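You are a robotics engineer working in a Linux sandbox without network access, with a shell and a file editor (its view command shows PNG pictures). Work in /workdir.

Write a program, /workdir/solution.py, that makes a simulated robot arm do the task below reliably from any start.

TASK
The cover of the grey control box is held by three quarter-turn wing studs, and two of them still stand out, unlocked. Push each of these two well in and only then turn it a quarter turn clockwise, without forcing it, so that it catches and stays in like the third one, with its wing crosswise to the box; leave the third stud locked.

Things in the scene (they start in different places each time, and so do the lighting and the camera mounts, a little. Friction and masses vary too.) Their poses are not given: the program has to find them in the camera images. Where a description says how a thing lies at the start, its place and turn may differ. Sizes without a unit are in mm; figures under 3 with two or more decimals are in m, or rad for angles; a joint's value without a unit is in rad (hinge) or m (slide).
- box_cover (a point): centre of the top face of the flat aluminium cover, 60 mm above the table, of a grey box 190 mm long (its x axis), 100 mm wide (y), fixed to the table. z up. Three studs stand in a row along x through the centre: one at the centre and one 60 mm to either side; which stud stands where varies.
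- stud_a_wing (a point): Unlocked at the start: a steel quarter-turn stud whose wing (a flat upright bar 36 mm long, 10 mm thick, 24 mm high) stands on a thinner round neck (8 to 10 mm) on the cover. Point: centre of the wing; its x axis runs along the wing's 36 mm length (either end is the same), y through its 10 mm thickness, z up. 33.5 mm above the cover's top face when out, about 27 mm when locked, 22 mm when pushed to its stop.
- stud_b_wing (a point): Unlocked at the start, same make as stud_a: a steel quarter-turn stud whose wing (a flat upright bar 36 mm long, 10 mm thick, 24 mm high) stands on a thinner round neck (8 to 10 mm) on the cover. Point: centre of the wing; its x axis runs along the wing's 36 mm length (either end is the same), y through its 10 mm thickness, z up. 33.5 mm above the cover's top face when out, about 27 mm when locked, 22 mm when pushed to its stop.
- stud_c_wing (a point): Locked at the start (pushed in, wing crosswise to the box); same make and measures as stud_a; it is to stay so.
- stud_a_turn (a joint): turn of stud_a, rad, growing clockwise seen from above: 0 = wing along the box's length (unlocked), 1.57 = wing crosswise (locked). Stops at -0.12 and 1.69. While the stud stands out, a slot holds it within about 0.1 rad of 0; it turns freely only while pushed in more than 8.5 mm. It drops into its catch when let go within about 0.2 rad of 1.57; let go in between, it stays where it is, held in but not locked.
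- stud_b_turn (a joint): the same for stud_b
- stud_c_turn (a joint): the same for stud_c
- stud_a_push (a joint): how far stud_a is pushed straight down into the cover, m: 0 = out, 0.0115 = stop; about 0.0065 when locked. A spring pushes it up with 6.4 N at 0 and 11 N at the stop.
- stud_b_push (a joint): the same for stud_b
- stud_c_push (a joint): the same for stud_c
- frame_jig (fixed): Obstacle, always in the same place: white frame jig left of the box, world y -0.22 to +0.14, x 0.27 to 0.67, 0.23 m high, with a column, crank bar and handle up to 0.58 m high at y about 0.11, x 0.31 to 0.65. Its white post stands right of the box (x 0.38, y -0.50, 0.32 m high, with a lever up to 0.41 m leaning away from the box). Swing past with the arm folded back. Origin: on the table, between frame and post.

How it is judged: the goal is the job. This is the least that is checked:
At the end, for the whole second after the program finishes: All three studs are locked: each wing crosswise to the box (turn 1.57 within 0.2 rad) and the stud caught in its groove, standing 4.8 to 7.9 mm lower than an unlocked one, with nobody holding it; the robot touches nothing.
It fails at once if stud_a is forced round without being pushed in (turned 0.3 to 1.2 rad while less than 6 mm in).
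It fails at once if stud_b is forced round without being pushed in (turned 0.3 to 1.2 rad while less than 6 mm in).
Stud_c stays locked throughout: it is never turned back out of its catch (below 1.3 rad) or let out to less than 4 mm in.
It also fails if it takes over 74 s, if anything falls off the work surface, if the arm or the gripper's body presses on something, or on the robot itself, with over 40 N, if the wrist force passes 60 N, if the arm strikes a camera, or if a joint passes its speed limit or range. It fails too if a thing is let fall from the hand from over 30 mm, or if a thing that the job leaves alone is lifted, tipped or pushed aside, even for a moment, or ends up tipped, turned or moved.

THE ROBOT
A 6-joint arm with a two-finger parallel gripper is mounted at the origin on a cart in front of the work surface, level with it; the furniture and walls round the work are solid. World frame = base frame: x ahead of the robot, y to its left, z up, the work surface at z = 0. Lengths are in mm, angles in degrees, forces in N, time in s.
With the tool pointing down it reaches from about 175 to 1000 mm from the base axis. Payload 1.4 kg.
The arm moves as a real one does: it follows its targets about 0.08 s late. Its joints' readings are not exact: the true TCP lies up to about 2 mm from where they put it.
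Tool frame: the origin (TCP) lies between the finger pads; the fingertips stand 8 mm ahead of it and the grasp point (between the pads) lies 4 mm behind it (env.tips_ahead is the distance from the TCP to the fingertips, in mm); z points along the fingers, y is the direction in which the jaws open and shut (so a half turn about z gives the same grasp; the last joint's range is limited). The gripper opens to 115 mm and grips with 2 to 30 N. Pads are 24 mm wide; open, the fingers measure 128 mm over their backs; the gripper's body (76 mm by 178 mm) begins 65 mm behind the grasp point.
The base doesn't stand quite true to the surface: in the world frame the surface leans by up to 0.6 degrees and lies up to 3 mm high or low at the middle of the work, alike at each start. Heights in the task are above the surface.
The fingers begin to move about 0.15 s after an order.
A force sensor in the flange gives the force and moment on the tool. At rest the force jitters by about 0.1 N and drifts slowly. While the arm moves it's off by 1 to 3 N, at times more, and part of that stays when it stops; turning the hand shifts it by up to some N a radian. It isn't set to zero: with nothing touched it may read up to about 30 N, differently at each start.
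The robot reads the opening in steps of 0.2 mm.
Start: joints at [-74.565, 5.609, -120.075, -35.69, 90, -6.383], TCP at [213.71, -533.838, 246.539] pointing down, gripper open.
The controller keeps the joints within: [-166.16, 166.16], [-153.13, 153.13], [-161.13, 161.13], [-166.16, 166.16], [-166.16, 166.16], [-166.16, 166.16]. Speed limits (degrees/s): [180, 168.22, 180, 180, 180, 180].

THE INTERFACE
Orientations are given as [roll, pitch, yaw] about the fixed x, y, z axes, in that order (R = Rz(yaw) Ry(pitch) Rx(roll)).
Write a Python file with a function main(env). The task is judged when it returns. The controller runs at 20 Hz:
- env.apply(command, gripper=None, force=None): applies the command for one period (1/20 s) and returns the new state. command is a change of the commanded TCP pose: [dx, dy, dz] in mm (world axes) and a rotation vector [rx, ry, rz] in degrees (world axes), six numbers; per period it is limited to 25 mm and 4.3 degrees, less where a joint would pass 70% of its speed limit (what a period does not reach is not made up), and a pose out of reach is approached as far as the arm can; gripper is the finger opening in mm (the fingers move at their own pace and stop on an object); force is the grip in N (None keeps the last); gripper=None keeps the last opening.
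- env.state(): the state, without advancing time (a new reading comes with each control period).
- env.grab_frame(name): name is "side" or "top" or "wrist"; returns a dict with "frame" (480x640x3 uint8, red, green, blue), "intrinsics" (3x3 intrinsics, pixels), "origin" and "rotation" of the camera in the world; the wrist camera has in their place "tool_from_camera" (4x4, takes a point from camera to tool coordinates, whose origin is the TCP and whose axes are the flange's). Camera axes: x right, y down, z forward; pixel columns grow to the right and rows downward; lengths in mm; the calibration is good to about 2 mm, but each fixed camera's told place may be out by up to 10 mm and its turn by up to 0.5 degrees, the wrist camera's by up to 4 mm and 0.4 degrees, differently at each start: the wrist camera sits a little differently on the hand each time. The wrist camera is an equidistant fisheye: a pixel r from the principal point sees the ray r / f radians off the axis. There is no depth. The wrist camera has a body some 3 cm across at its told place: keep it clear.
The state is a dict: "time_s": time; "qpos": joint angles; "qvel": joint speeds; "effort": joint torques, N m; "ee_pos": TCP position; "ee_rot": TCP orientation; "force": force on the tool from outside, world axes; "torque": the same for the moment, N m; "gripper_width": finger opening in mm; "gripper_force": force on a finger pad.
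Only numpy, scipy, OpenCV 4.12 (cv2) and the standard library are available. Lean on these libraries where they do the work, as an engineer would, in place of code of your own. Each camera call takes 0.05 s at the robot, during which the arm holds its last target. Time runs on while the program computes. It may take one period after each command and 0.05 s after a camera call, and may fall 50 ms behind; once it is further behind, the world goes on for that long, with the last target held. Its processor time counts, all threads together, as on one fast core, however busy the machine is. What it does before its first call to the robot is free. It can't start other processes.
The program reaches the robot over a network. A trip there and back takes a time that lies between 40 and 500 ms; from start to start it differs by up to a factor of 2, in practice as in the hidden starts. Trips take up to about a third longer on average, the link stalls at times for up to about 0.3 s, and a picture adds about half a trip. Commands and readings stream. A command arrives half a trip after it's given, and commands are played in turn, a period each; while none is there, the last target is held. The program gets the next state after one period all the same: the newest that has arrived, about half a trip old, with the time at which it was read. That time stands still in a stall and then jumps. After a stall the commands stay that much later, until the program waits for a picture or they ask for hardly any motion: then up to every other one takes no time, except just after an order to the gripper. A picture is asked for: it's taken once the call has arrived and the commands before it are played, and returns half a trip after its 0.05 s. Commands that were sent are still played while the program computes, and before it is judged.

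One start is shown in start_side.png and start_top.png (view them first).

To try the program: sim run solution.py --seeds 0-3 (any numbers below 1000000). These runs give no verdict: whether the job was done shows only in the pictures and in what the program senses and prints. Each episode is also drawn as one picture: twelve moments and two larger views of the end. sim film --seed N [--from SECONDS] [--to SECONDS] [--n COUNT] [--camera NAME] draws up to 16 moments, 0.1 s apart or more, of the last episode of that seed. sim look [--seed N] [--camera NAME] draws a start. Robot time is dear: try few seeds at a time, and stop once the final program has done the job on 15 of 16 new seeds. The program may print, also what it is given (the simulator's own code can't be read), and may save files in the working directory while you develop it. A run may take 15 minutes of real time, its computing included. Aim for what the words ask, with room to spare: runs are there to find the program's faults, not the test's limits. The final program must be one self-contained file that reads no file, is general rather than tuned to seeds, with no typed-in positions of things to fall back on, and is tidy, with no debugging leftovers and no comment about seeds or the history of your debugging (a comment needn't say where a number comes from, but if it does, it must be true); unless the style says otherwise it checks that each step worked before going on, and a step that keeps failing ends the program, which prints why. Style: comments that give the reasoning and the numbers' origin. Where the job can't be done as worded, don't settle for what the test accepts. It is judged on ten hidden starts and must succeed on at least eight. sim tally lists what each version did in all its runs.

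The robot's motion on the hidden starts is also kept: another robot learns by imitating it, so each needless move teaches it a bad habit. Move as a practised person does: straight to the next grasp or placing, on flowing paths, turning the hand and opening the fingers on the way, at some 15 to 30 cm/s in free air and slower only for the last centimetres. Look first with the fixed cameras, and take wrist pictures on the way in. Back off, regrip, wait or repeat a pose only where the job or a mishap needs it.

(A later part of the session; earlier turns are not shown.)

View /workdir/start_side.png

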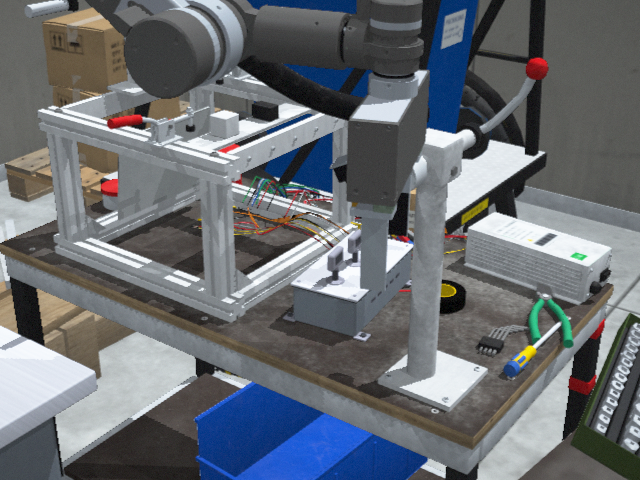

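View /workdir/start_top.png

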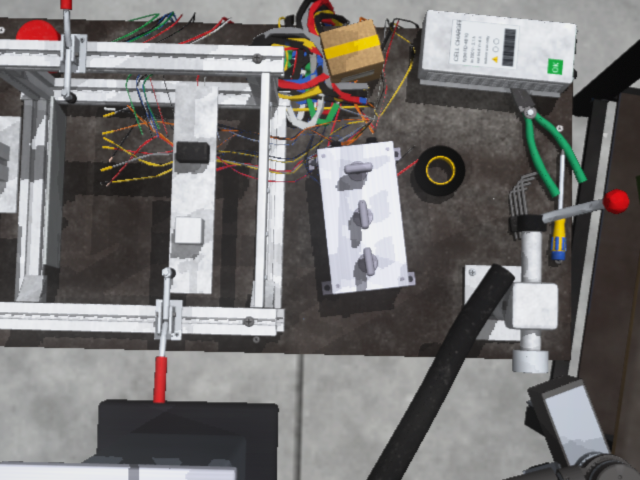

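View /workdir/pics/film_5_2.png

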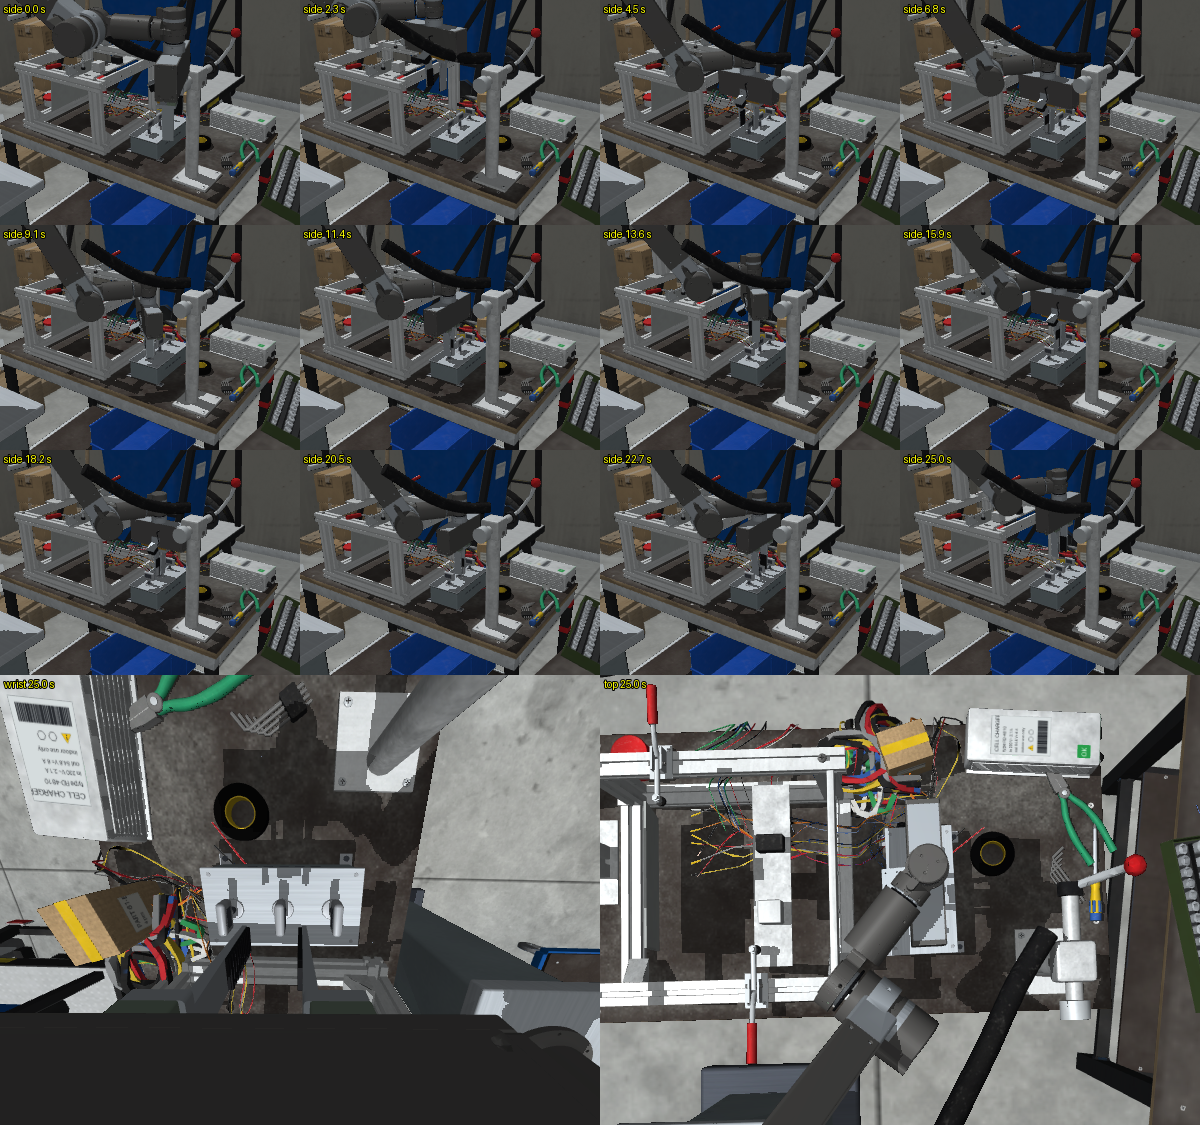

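```bash
cd /workdir; sim film --seed 2 --from 17.5 --to 18 --n 1 --camera side; sim film --seed 2 --from 17.5 --to 18 --n 1 --camera top; python3 - <<'E'
import pickle,glob,numpy as np
from scipy.optimize import least_squares
L=[s for p in glob.glob('d/h*.pkl') for _,s in pickle.load(open(p,'rb'))['log']]
q=np.radians([s['qpos'] for s in L]);P=np.array([s['ee_pos'] for s in L])
def fk(x):
    d1,a1,l1,l2,l3,d6,off=x;a=q[:,1];b=a-q[:,2];c=b+q[:,3]
    r=a1+l1*np.sin(a)+l2*np.sin(b)+l3*np.sin(c)+d6*np.cos(c);z=d1+l1*np.cos(a)+l2*np.cos(b)+l3*np.cos(c)-d6*np.sin(c)
    return np.c_[r*np.cos(q[:,0])-off*np.sin(q[:,0]),r*np.sin(q[:,0])+off*np.cos(q[:,0]),z]
r=least_squares(lambda x:(fk(x)-P).ravel(),[200,0,400,400,150,200,64]);print(r.x.round(1),r.fun.std())
E
```

```text
picture: /workdir/pics/part_0_2.png
picture: /workdir/pics/part_1_2.png
[277.   -0.  434.4 443.9 168.4 203.9  63.9] 0.006018151603371489
```

View /workdir/pics/part_0_2.png

View /workdir/pics/part_1_2.png

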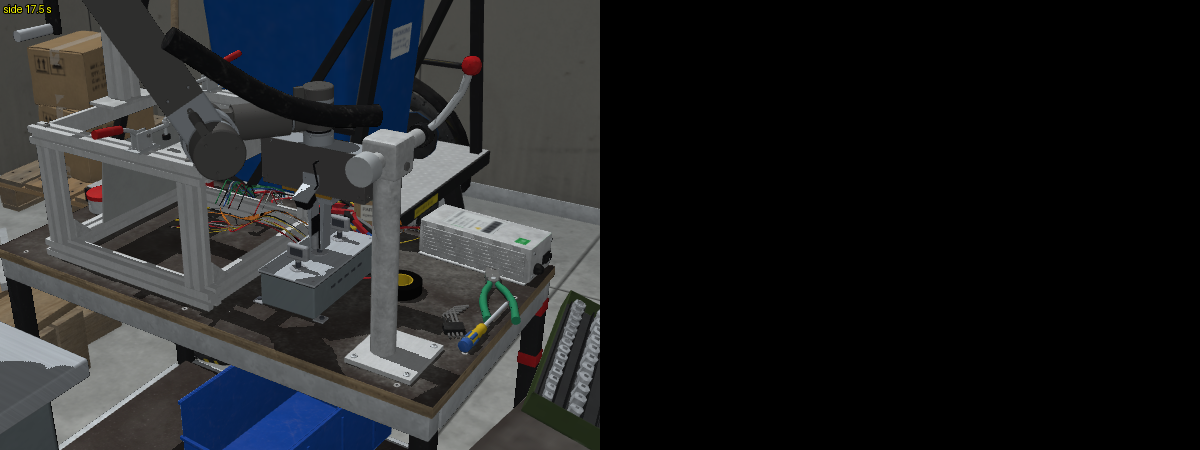

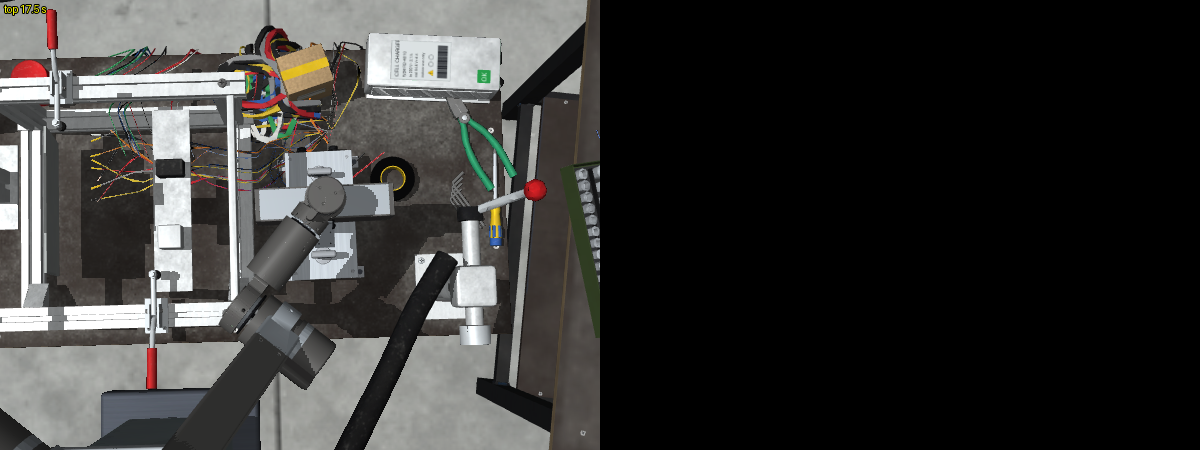

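```bash
cd /workdir; cat > solution.py <<'E'
"""Lock the two open quarter-turn studs on the control box.

The top camera finds the cover to a centimetre or two. One wrist picture on the way in
brings that to about half a millimetre, because the finger pads show in it and tell
where the camera really sits. Each open stud is then gripped by its wing, pushed until
its stop is felt, turned, and eased up into its catch.

Units are mm, degrees, N and s. The hand always points down, so its pose is
[x, y, z, yaw]. The cover's pose is [x, y, z, roll, pitch, yaw].
"""
import itertools

import cv2
import numpy as np
from scipy import ndimage
from scipy.optimize import least_squares
from scipy.spatial.transform import Rotation

# From the task description.
PERIOD = 0.05
START = (213.71, -533.838, 246.539, -68.182)  # the yaw is joint 1 minus joint 6
GAP_CENTRE = (470.0, -360.0)  # half way along the frame jig and half way to its post
COVER_Z = 60.0
STUD_X = np.array([-60.0, 0.0, 60.0])
WING_THICKNESS = 10.0
STOP_DEPTH = 11.5
GRIP_FORCE = 30.0  # the most there is: only the pads' friction holds against the spring

# Fitted to wrist pictures from several hand poses: the half sizes of the cover as its
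# edges show, and a black pad as a cuboid in the tool frame (y from the jaw's face outward).
COVER_HALF = (94.65, 49.7)
PAD_X, PAD_Y, PAD_Z = (-10.9, 10.9), (-0.1, 2.6), (-40.4, 6.5)

# Places of the TCP in the cover's frame.
LOOK_FROM = np.array([-45.0, 0.0, 125.0])  # whole cover in view, hand's body above the frame jig
GRIP_Z = 32.0   # pads on the top 20 mm of the wing; tips still 12 mm up at the stop
CARRY_Z = 64.0  # tips (8 mm below the TCP) 10 mm above an open wing (45.5)
CHECK_Z = 90.0  # high enough for all three wings to show beyond the fingertips
# When raised, the hand's body (89 mm to a side) is level with the post's head, which
# reaches to about y = -470; staying left of this line keeps some 3 cm from it.
RAISED_MIN_Y = -345.0

OPENING = 40.0     # 15 mm of room on each side of a wing, and clear of the next stud
SPEED = 270.0      # peak in free air, mm/s
TURN_RATE = 82.0   # peak, degrees/s; the controller allows 86
STOP_FORCE = 14.5  # the spring's 11 N plus more than the sensor's usual 1 to 3 N error
BUMP_FORCE = 25.0  # in free air; turning the hand alone shifts the reading by up to about 10 N
JAM_FORCE = 40.0   # while holding a wing; well short of the wrist's 60 N
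JAM_TORQUE = 0.4   # N m; a freely turning stud reads under 0.1
TRIES = 3

UP = np.array([0.0, 0.0, 1.0, 0.0])
YAW = np.array([0.0, 0.0, 0.0, 1.0])
LEVEL = np.array([1.0, 1.0, 0.0, 0.0])


class Failed(Exception):
    """A step did not work; the message says why."""


# ---------------------------------------------------------------- seeing

def rigid(position, rpy=(0, 0, 0)):
    pose = np.eye(4)
    pose[:3, :3] = Rotation.from_euler("xyz", rpy, degrees=True).as_matrix()
    pose[:3, 3] = position
    return pose


def transform(pose, points):
    return points @ pose[:3, :3].T + pose[:3, 3]


class View:
    """A picture together with the camera pose it was taken from."""

    def __init__(self, shot, pose, fisheye):
        self.grey = cv2.cvtColor(shot["frame"], cv2.COLOR_RGB2GRAY).astype(np.float32)
        # In the logarithm an edge is about as strong in shadow as in full light.
        self.log = np.log(cv2.GaussianBlur(self.grey, (0, 0), 0.7) + 15)
        self.k, self.pose, self.fisheye = shot["intrinsics"], pose, fisheye

    def project(self, points):
        c = (points - self.pose[:3, 3]) @ self.pose[:3, :3]
        r = np.hypot(c[..., 0], c[..., 1]) + 1e-9
        scale = np.arctan2(r, c[..., 2]) / r if self.fisheye else 1 / c[..., 2]
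        return c[..., :2] * scale[..., None] * self.k.diagonal()[:2] + self.k[:2, 2]

    def sample(self, uv):
        return cv2.remap(self.log, uv.astype(np.float32), None, cv2.INTER_LINEAR,
                         borderMode=cv2.BORDER_REPLICATE)

    def plan(self, pose, xs, ys):
        """The picture laid onto the xy plane of `pose`, indexed [x, y]."""
        x, y = np.meshgrid(xs, ys, indexing="ij")
        return self.sample(self.project(transform(pose, np.dstack([x, y, 0 * x]))))

    def outline(self, rim):
        """Pixels and normals of a rim made by rim_points."""
        uv = self.project(rim)
        along = uv[:, 1] - uv[:, 0]
        return uv[:, 0], along[:, ::-1] * [1, -1] / np.linalg.norm(along, axis=1, keepdims=True)

    def edges(self, uv, normal, reach):
        """Steepest rise in brightness along each normal within `reach` pixels, and
        whether it stands out from the noise."""
        steps = np.arange(-reach - 1, reach + 1.1, 0.25)
        line = uv[:, None] + steps[:, None] * normal[:, None]
        along = (normal[:, ::-1] * [1, -1])[:, None]
        profile = np.mean([ndimage.map_coordinates(self.grey, (line + k * along).T[::-1],
                                                   order=1, cval=np.nan).T
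                           for k in (-1, 0, 1)], axis=0)
        slope = np.nan_to_num(ndimage.gaussian_filter1d(profile, 3, order=1) / 0.25)
        i = 4 + slope[:, 4:-4].argmax(axis=1)
        before, peak, after = (slope[np.arange(len(i)), i + k] for k in (-1, 0, 1))
        vertex = np.clip((after - before) / (2 * (2 * peak - before - after) + 1e-6), -1, 1)
        return uv + (steps[i] + 0.25 * vertex)[:, None] * normal, peak > 3


def rim_points(corners):
    """Points 3 mm apart round a polygon, each paired with one just after it for its direction."""
    pairs = []
    for a, b in zip(corners, np.roll(corners, -1, axis=0)):
        n = max(2, int(np.linalg.norm(b - a) / 3))
        pairs += [(a + (b - a) * t, a + (b - a) * (t + 0.01)) for t in np.arange(1, n) / n]
    return np.array(pairs)


def fit_outlines(views, outlines, start, expected, spread):
    """Adjust the parameters until outlines(parameters) lie on the edges in the views.

    `expected` and `spread` hold weakly seen parameters in place. The search is short so
    that shadow edges nearby are not taken. Also returns the share of the outline that
    ends up within a pixel of an edge.
    """
    def gaps(x, found):
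        return np.concatenate([((uv - edge) * normal).sum(axis=1)[seen]
                               for (uv, normal), (edge, seen) in zip(outlines(x), found)])

    x = start
    for reach in (3, 2, 2):
        found = [view.edges(*outline, reach) for view, outline in zip(views, outlines(x))]
        x = least_squares(lambda x: np.r_[gaps(x, found), (x - expected) / spread], x,
                          loss="cauchy", f_scale=0.7, ftol=1e-4).x
    return x, np.sum(abs(gaps(x, found)) < 1) / sum(len(seen) for _, seen in found)


def search_cover(view, centre, reach, yaws, heights, cell):
    """Best pose on a grid for a bright rectangle of the cover's size, and its score (at most 1).

    Gradients are clipped, so that a complete outline counts for more than a strong
    shadow edge, and the weakest of the four sides makes up half of the score.
    """
    n = int(reach / cell)
    m = 2 * n + 1
    a, b = (round(half / cell) for half in COVER_HALF)
    xs, ys = (cell * np.arange(-n - half, n + half + 1) for half in (a, b))
    best, best_score = None, -np.inf
    for yaw, z in itertools.product(yaws, heights):
        frame = rigid([*centre, z], [0, 0, yaw])
        gx, gy = (np.clip(g / 0.12, -1, 1) for g in np.gradient(view.plan(frame, xs, ys)))
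        ends = cv2.blur(gx, (2 * b + 1, 1))[:, b:b + m]
        flanks = cv2.blur(gy, (1, 2 * a + 1))[a:a + m]
        sides = np.array([ends[:m], -ends[-m:], flanks[:, :m], -flanks[:, -m:]])
        score = (sides.mean(axis=0) + sides.min(axis=0)) / 2
        i, j = np.unravel_index(score.argmax(), score.shape)
        if score[i, j] > best_score:
            best = np.r_[transform(frame, cell * np.array([i - n, j - n, 0])), 0, 0, yaw]
            best_score = score[i, j]
    return best, best_score


def measure_cover(view, rough):
    """The cover's exact pose from a wrist view."""
    # The top camera's 10 mm and 0.5 degrees come to some 25 mm at the table.
    start, _ = search_cover(view, rough[:2], 35, rough[5] + np.arange(-3, 4),
                            COVER_Z + np.arange(-8, 9, 4), 1.35)
    a, b = COVER_HALF
    rim = rim_points(np.array([[a, b, 0], [-a, b, 0], [-a, -b, 0], [a, -b, 0]]))
    cover, share = fit_outlines(
        [view], lambda x: [view.outline(transform(rigid(x[:3], x[3:]), rim))],
        start, start, np.array([10, 10, 10, 0.5, 0.5, 5]))
    if share < 0.65:
        raise Failed(f"only {share:.0%} of the cover's outline shows in the wrist picture")
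    return cover


def measure_mount(shots):
    """Where the wrist camera really sits in the tool frame, from the pads' outlines.

    Its told place may be 4 mm out, which would wrench the stud sideways in the turn.
    Pictures at two different openings also fix its distance from the pads.
    """
    told = shots[0]["tool_from_camera"]
    views = [View(shot, told, fisheye=True) for shot in shots]
    rims = []
    for view, shot in zip(views, shots):
        pads = []
        for side in (-1, 1):
            ys = side * (shot["opening"] / 2 + np.array(PAD_Y))
            corners = np.array(list(itertools.product(PAD_X, ys, PAD_Z)))
            hull = cv2.convexHull(view.project(corners).astype(np.float32), returnPoints=False)
            pads.append(rim_points(corners[hull.ravel()]))
        rims.append(np.vstack(pads))

    # First the shift, on a grid, that leaves black inside the rims and brighter outside.
    across = np.arange(-5, 5.1, 0.7)
    shifts = np.array(list(itertools.product(across, across, np.arange(-4.5, 5, 1.5))))
    score = np.zeros(len(shifts))
    for view, rim in zip(views, rims):
        uv, normal = view.project(rim[:, 0] - shifts[:, None]), view.outline(rim)[1]
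        outside, inside = view.sample(uv + 2 * normal), view.sample(uv - 2 * normal)
        not_black = np.clip(inside - np.log(45), 0, 0.4)
        score += (np.clip(outside - inside, -0.4, 0.4) - not_black).mean(axis=1)

    def mount(x):
        return told @ rigid(told[:3, :3].T @ x[:3], x[3:])

    def outlines(x):
        for view in views:
            view.pose = mount(x)
        return [view.outline(rim) for view, rim in zip(views, rims)]

    x, share = fit_outlines(views, outlines, np.r_[shifts[score.argmax()], 0, 0, 0],
                            np.zeros(6), np.array([4, 4, 4, 0.2, 0.2, 0.2]))
    if share < 0.55:
        raise Failed(f"only {share:.0%} of the pads' outline shows in the wrist pictures")
    return mount(x)


def crosswise(view, cover):
    """For each stud, from -1 (wing along the box) to +1 (wing across it).

    Only a wing's long edges run right through a 28 mm patch near its top, so the median
    gradient along a line keeps them and drops the washer and most shadows.
    """
    grid = np.arange(-14, 14.1, 0.5)
    middle = abs(grid) <= 7
    scores = []
    for x in STUD_X:
        gx, gy = np.gradient(view.plan(rigid(cover[:3], cover[3:]) @ rigid([x, 0, 38]), grid, grid))
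        across = abs(np.median(gx, axis=1))[middle].sum()
        along = abs(np.median(gy, axis=0))[middle].sum()
        scores.append((across - along) / (across + along + 1e-9))
    return np.array(scores)


# ---------------------------------------------------------------- moving

class Arm:
    """Keeps track of the commanded pose and watches the wrist force in every period."""

    def __init__(self, env):
        self.env = env
        self.target = np.array(START)
        self.state = env.state()
        self.fresh = True  # False while the link stalls and the reading stands still
        self.holding = False
        self.watching = True
        self.tare()

    def tare(self):
        self.zero_force, self.zero_twist = self.state["force"], self.state["torque"][2]

    @property
    def force(self):
        return self.state["force"] - self.zero_force

    @property
    def height(self):
        return self.state["ee_pos"][2]

    @property
    def opening(self):
        return self.state["gripper_width"]

    def step(self, change=(0, 0, 0, 0), opening=None):
        change = np.array(change, float)
        side_load = np.linalg.norm(self.force[:2])
        if self.holding and self.fresh and side_load > 3:
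            # Give way to a side load beyond the sensor's error. At roughly 20 N/mm this
            # sheds 6 % of it a period, slowly enough for readings that come 0.5 s late.
            change[:2] += 0.003 * self.force[:2] * (1 - 3 / side_load)
        state = self.env.apply([*change[:3], 0, 0, change[3]], opening, GRIP_FORCE)
        self.fresh, self.state = state["time_s"] > self.state["time_s"], state
        self.target += change
        if self.watching:
            load, twist = np.linalg.norm(self.force), abs(state["torque"][2] - self.zero_twist)
            if load > (JAM_FORCE if self.holding else BUMP_FORCE):
                raise Failed(f"the hand met {load:.0f} N")
            if self.holding and twist > JAM_TORQUE:
                raise Failed(f"the stud resists turning with {twist:.2f} N m")

    def move(self, *legs, opening=None):
        """Play overlapping legs (change, start time, duration), each eased in and out,
        so that the path rounds its corners without stopping."""
        end = max(start + duration for _, start, duration in legs)
        times = PERIOD * np.arange(np.ceil(end / PERIOD) + 1)
        path = np.zeros((len(times), 4))
        for change, start, duration in legs:
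            u = np.clip((times - start) / duration, 0, 1)
            path += np.outer(u * u * (3 - 2 * u), change)
        for change in np.diff(path, axis=0):
            self.step(change, opening)
            opening = None

    def wait_for(self, condition, opening=None):
        """Hold still until the readings meet the condition; 2 s outlasts the slowest link."""
        for _ in range(round(2 / PERIOD)):
            self.step(opening=opening)
            opening = None
            if condition():
                return True
        return False

    def shoot(self):
        """A wrist picture with the hand's pose and opening when it was taken."""
        for _ in range(3):  # the arm follows 0.08 s late
            self.step()
        shot = self.env.grab_frame("wrist")
        self.state = self.env.state()
        self.tare()
        return dict(shot, opening=self.opening,
                    hand=rigid(self.state["ee_pos"], self.state["ee_rot"]))


def duration(change):
    """Time for an eased leg, whose peak speed is 1.5 times its mean."""
    return max(0.5, 1.5 * np.linalg.norm(change[:3]) / SPEED, 1.5 * abs(change[3]) / TURN_RATE)


def hand_pose(cover, point):
    """The hand at a point of the cover's frame, jaws across the box."""
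    return np.r_[transform(rigid(cover[:3], cover[3:]), np.asarray(point)), cover[5]]


def look_pose(cover):
    pose = hand_pose(cover, LOOK_FROM)
    pose[1] = max(pose[1], RAISED_MIN_Y)
    return pose


def swing_in(arm, goal):
    """From the start: left past the post with the arm folded back, curving out into the gap."""
    way = goal - arm.target
    left, out, turn = way * [0, 1, 0, 0], way * [1, 0, 1, 0], way * YAW
    # Reaching out begins half way to the left, which keeps the hand's body off the post's knob.
    begin, reach = duration(left) / 2, max(1.2, duration(out))
    arm.move((left, 0, duration(left)), (out, begin, reach),
             (turn, 0, max(duration(turn), begin + 0.8 * reach)), opening=OPENING)


def come_down(arm, goal):
    """From the look pose to a wing, in line with it before the tips are level with its top."""
    way = goal - arm.target
    arm.move((way * (1 - UP), 0, 0.65), (way * UP, 0, 1.1))


def hop(arm, goal):
    """From one wing to the next in an arch, turning the hand back on the way."""
    way = goal - arm.target
    drop = (CARRY_Z - GRIP_Z) * UP
    turn = duration(way * YAW)
    # The sideways leg lies within the time that the tips are above the wings.
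    arm.move((way * UP + drop, 0, 0.55), (way * YAW, 0.1, turn),
             (way * LEVEL, 0.3, turn - 0.35), (-drop, turn - 0.25, 0.7))


def withdraw(arm, cover):
    """Up off the last wing and away from the post."""
    rise = (cover[2] + CHECK_Z - arm.target[2]) * UP
    aside = np.array([0, max(0, RAISED_MIN_Y - arm.target[1]), 0, 0])
    arm.move((rise, 0, 0.8), (aside, 0.3, 0.5))


def back_off(arm):
    """After a mishap: let go and rise straight up, whatever the force reads."""
    arm.watching = arm.holding = False
    arm.wait_for(lambda: arm.opening > OPENING - 5, OPENING)
    rise = max(0, COVER_Z + CARRY_Z - arm.target[2]) * UP
    arm.move((rise, 0, 0.8))
    arm.tare()
    arm.watching = True


# ---------------------------------------------------------------- the studs

def grip(arm):
    """Close on the wing, which also squares it up within the play of its slot."""
    def gripped():
        if arm.opening > WING_THICKNESS + 10:  # at rest and not yet touching: a good zero
            arm.tare()
        return arm.state["gripper_force"] > GRIP_FORCE / 2 and arm.opening < WING_THICKNESS + 1.5

    arm.holding = True
    if not arm.wait_for(gripped, 0) or arm.opening < WING_THICKNESS - 1.5:
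        raise Failed(f"the fingers closed to {arm.opening:.1f} mm, not on a wing's flats")


def push_to_stop(arm, out_height):
    """Push the held stud in until its stop is felt; returns the TCP's height there."""
    stop = out_height - STOP_DEPTH
    # The arm yields a good millimetre under the spring, so it is sent that much deeper.
    arm.move(((stop - 1.3 - arm.target[2]) * UP, 0, 0.65))
    while not (arm.force[2] > STOP_FORCE and arm.height < stop + 1.5):
        if arm.target[2] < stop - 5:
            raise Failed("the stud's stop was not felt; the wing may be slipping in the pads")
        # At 1.6 mm/s and about 12 N/mm, a reading 0.3 s late costs only 6 N more.
        arm.step(-0.08 * UP * arm.fresh)
    return arm.height


def turn_and_catch(arm, out_height, stop):
    """Quarter turn clockwise, then follow the spring up into the catch."""
    angle = 90.0
    for attempt in range(TRIES):
        if attempt:
            stop = push_to_stop(arm, out_height)
        # With its target at the stop's height the arm rides just off the stop, about
        # 11 mm in, so the stud turns without rubbing on it.
        turn = -angle * YAW
        arm.move(((stop - 0.2 - arm.target[2]) * UP, 0, 0.3), (turn, 0, duration(turn)),
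                 (4.7 * UP, duration(turn), 0.35))
        # The catch lets the stud rise 5 mm from the stop; anywhere short of the catch it
        # is held at 3 mm and the hand would have to pull.
        if arm.wait_for(lambda: arm.height > stop + 4 and arm.force[2] > -8):
            return
        angle = 3.0  # two of these still stay short of the turn's stop at 97 degrees
    raise Failed("the stud does not rise into its catch")


def let_go(arm):
    arm.holding = False
    arm.watching = False  # the first readings are still those of the held wing
    opened = arm.wait_for(lambda: arm.opening > WING_THICKNESS + 3, OPENING)
    arm.watching = True
    if not opened:
        raise Failed("the fingers do not open")
    arm.tare()


# ---------------------------------------------------------------- the job

def with_retries(what, action):
    """Call action(attempt) until it works."""
    for attempt in range(TRIES):
        try:
            return action(attempt)
        except Failed as why:
            print(f"{what}, try {attempt + 1}: {why}")
    raise Failed(f"{what} failed {TRIES} times")


class Job:
    def __init__(self, env):
        self.env = env
        self.arm = Arm(env)
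        self.open_hand = None  # wrist picture with the jaws wide open
        self.mount = None
        self.cover = None

    def find_box(self, _attempt):
        """Rough pose from the top camera; returns how the wings stand in its picture."""
        shot = self.env.grab_frame("top")
        view = View(shot, rigid(shot["origin"], shot["rotation"]), fisheye=False)
        self.cover, score = search_cover(view, GAP_CENTRE, 150, np.arange(-60, 61, 2), [COVER_Z], 2.5)
        if score < 0.55:
            raise Failed("no cover shows between the frame jig and its post")
        return crosswise(view, self.cover)

    def look_closely(self, attempt):
        """Exact pose from the wrist camera; returns how the wings stand in its picture."""
        if attempt:  # a little higher gives other shadows and another background to the pads
            self.arm.move((20 * UP, 0, 0.5))
        shot = self.arm.shoot()
        self.mount = measure_mount([self.open_hand, shot])
        view = View(shot, shot["hand"] @ self.mount, fisheye=True)
        self.cover = measure_cover(view, self.cover)
        return crosswise(view, self.cover)

    def lock(self, x, approach):
        """Lock the open stud at `x` along the box."""
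        arm = self.arm

        def push_in(attempt):
            if attempt:  # nothing is turned yet, so it is safe to start afresh
                back_off(arm)
                way = look_pose(self.cover) - arm.target
                arm.move((way, 0, max(0.8, duration(way))))
                with_retries("Measuring the box", self.look_closely)
            (come_down if attempt else approach)(arm, hand_pose(self.cover, [x, 0, GRIP_Z]))
            grip(arm)
            out_height = arm.height
            return out_height, push_to_stop(arm, out_height)

        turn_and_catch(arm, *with_retries("Pushing a stud in", push_in))
        let_go(arm)

    def run(self):
        arm = self.arm
        self.open_hand = dict(self.env.grab_frame("wrist"), opening=arm.opening)
        wings = with_retries("Finding the box", self.find_box)
        swing_in(arm, look_pose(self.cover))
        wings = wings + with_retries("Measuring the box", self.look_closely)
        if np.sum(wings < 0) != 2:
            raise Failed(f"expected two wings along the box, but they score {wings.round(2)}")

        near, far = STUD_X[wings < 0]
        self.lock(near, come_down)
        self.lock(far, hop)

        withdraw(arm, self.cover)
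        shot = arm.shoot()
        wings = crosswise(View(shot, shot["hand"] @ self.mount, fisheye=True), self.cover)
        if wings.min() < 0:
            raise Failed(f"both studs caught, but the wings do not all look crosswise: {wings.round(2)}")
        print("Both studs caught, and all three wings stand crosswise.")


def main(env):
    job = Job(env)
    try:
        job.run()
    except Failed as why:
        print(f"Stopped: {why}")
        back_off(job.arm)
E
cat > geo.py <<'E'
# offline clearance / speed check of the planned paths
import numpy as np, solution as S
np.set_printoptions(precision=1,suppress=True)
class Env:
    def __init__(s): s.p=np.array(S.START);s.P=[s.p.copy()];s.t=0
    def state(s): return dict(time_s=s.t,force=np.zeros(3),torque=np.zeros(3),ee_pos=s.p[:3],gripper_width=40)
    def apply(s,c,g=None,f=None): s.p=s.p+np.array(c)[[0,1,2,5]];s.P.append(s.p);s.t+=.05;return s.state()
def box(x,y,z,n=9): return np.stack(np.meshgrid(np.linspace(*x,n),np.linspace(*y,n),np.linspace(*z,n)),-1).reshape(-1,3)
body=np.vstack([box((-38,38),(-89,89),(69,140)),box((57,87),(-35,-5),(127,157),3)])
fing=np.vstack([box((-12,12),(20,28),(-8,40),5),box((-12,12),(-28,-20),(-8,40),5)])
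def dist(P,lo,hi): return np.linalg.norm(np.maximum(0,np.maximum(lo-P,P-hi)),axis=1).min()
def pts(p,B): return S.transform(S.rigid(p[:3],[0,0,p[3]]),B)
for c in [(468,-313,-1),(442,-333,18),(536,-349,-35),(514,-347,26),(538,-369,6),(432,-323,7),(494,-337,29),(482,-315,-15)]:
  for a,b in((-60,60),(-60,0),(0,60)):
    cov=np.array([c[0],c[1],57,0,0,c[2]]);e=Env();arm=S.Arm(e);S.swing_in(arm,S.look_pose(cov));n0=len(e.P)
    S.come_down(arm,S.hand_pose(cov,[a,0,32]));n1=len(e.P);arm.move((-90*S.YAW-6.5*S.UP,0,1.65));n2=len(e.P)
    S.hop(arm,S.hand_pose(cov,[b,0,32]));n3=len(e.P);arm.move((-90*S.YAW-6.5*S.UP,0,1.65));n4=len(e.P);S.withdraw(arm,cov)
    P=np.array(e.P);d=np.diff(P,axis=0);Ci=np.linalg.inv(S.rigid(cov[:3],cov[3:]))
    post=[dist(pts(p,np.vstack([body,fing])),np.array([305,-525,262]),np.array([485,-470,320])) for p in P]
    def wing(rng,locked):
        return min(dist(S.transform(Ci,pts(p,fing)),np.array([x-5,-18,0] if x in locked else [x-18,-6.5,0]),np.array([x+5,18,39] if x in locked else[x+18,6.5,45.5])) for p in P[rng] for x in(-60,0,60))
    l={-60,0,60}-{a,b}
    print(c,a,b,'v',np.linalg.norm(d[:,:3],axis=1).max().round(1)*20,'w',abs(d[:,3]).max().round(2),'T',n0/20,'post swing',round(min(post[:n0])),'rest',round(min(post[n0:])),'wings',round(wing(slice(n0,n1),l)),round(wing(slice(n2,n3),l|{a})),round(wing(slice(n4,None),{-60,0,60})))
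E
python3 geo.py
```

```text
(468, -313, -1) -60 60 v 288.0 w 4.1 T 1.9 post swing 0 rest 60 wings 13 11 15
(468, -313, -1) -60 0 v 288.0 w 4.1 T 1.9 post swing 0 rest 60 wings 13 10 15
(468, -313, -1) 0 60 v 288.0 w 4.1 T 1.9 post swing 0 rest 61 wings 13 10 15
(442, -333, 18) -60 60 v 270.0 w 4.1 T 1.8 post swing 0 rest 22 wings 13 11 15
(442, -333, 18) -60 0 v 270.0 w 4.1 T 1.8 post swing 0 rest 22 wings 13 10 15
(442, -333, 18) 0 60 v 270.0 w 4.1 T 1.8 post swing 0 rest 29 wings 13 10 15
(536, -349, -35) -60 60 v 270.0 w 4.1 T 2.3 post swing 0 rest 32 wings 13 11 15
(536, -349, -35) -60 0 v 270.0 w 4.1 T 2.3 post swing 0 rest 35 wings 13 10 15
(536, -349, -35) 0 60 v 270.0 w 4.1 T 2.3 post swing 0 rest 32 wings 13 10 15
(514, -347, 26) -60 60 v 270.0 w 4.1 T 2.1 post swing 0 rest 0 wings 14 11 15
(514, -347, 26) -60 0 v 270.0 w 4.1 T 2.1 post swing 0 rest 0 wings 14 10 15
(514, -347, 26) 0 60 v 270.0 w 4.1 T 2.1 post swing 0 rest 28 wings 14 10 15
(538, -369, 6) -60 60 v 270.0 w 4.1 T 2.2 post swing 0 rest 2 wings 13 11 15
(538, -369, 6) -60 0 v 270.0 w 4.1 T 2.2 post swing 0 rest 1 wings 13 10 15
(538, -369, 6) 0 60 v 270.0 w 4.1 T 2.2 post swing 0 rest 19 wings 13 10 15
(432, -323, 7) -60 60 v 270.0 w 4.1 T 1.85 post swing 0 rest 47 wings 13 11 15
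(432, -323, 7) -60 0 v 270.0 w 4.1 T 1.85 post swing 0 rest 46 wings 13 10 15
(432, -323, 7) 0 60 v 270.0 w 4.1 T 1.85 post swing 0 rest 49 wings 13 10 15
(494, -337, 29) -60 60 v 270.0 w 4.1 T 2.0 post swing 0 rest 8 wings 13 11 15
(494, -337, 29) -60 0 v 270.0 w 4.1 T 2.0 post swing 0 rest 8 wings 13 10 15
(494, -337, 29) 0 60 v 270.0 w 4.1 T 2.0 post swing 0 rest 29 wings 13 10 15
(482, -315, -15) -60 60 v 284.0 w 4.1 T 2.0 post swing 0 rest 52 wings 13 11 15
(482, -315, -15) -60 0 v 284.0 w 4.1 T 2.0 post swing 0 rest 59 wings 13 10 15
(482, -315, -15) 0 60 v 284.0 w 4.1 T 2.0 post swing 0 rest 52 wings 13 10 15
```

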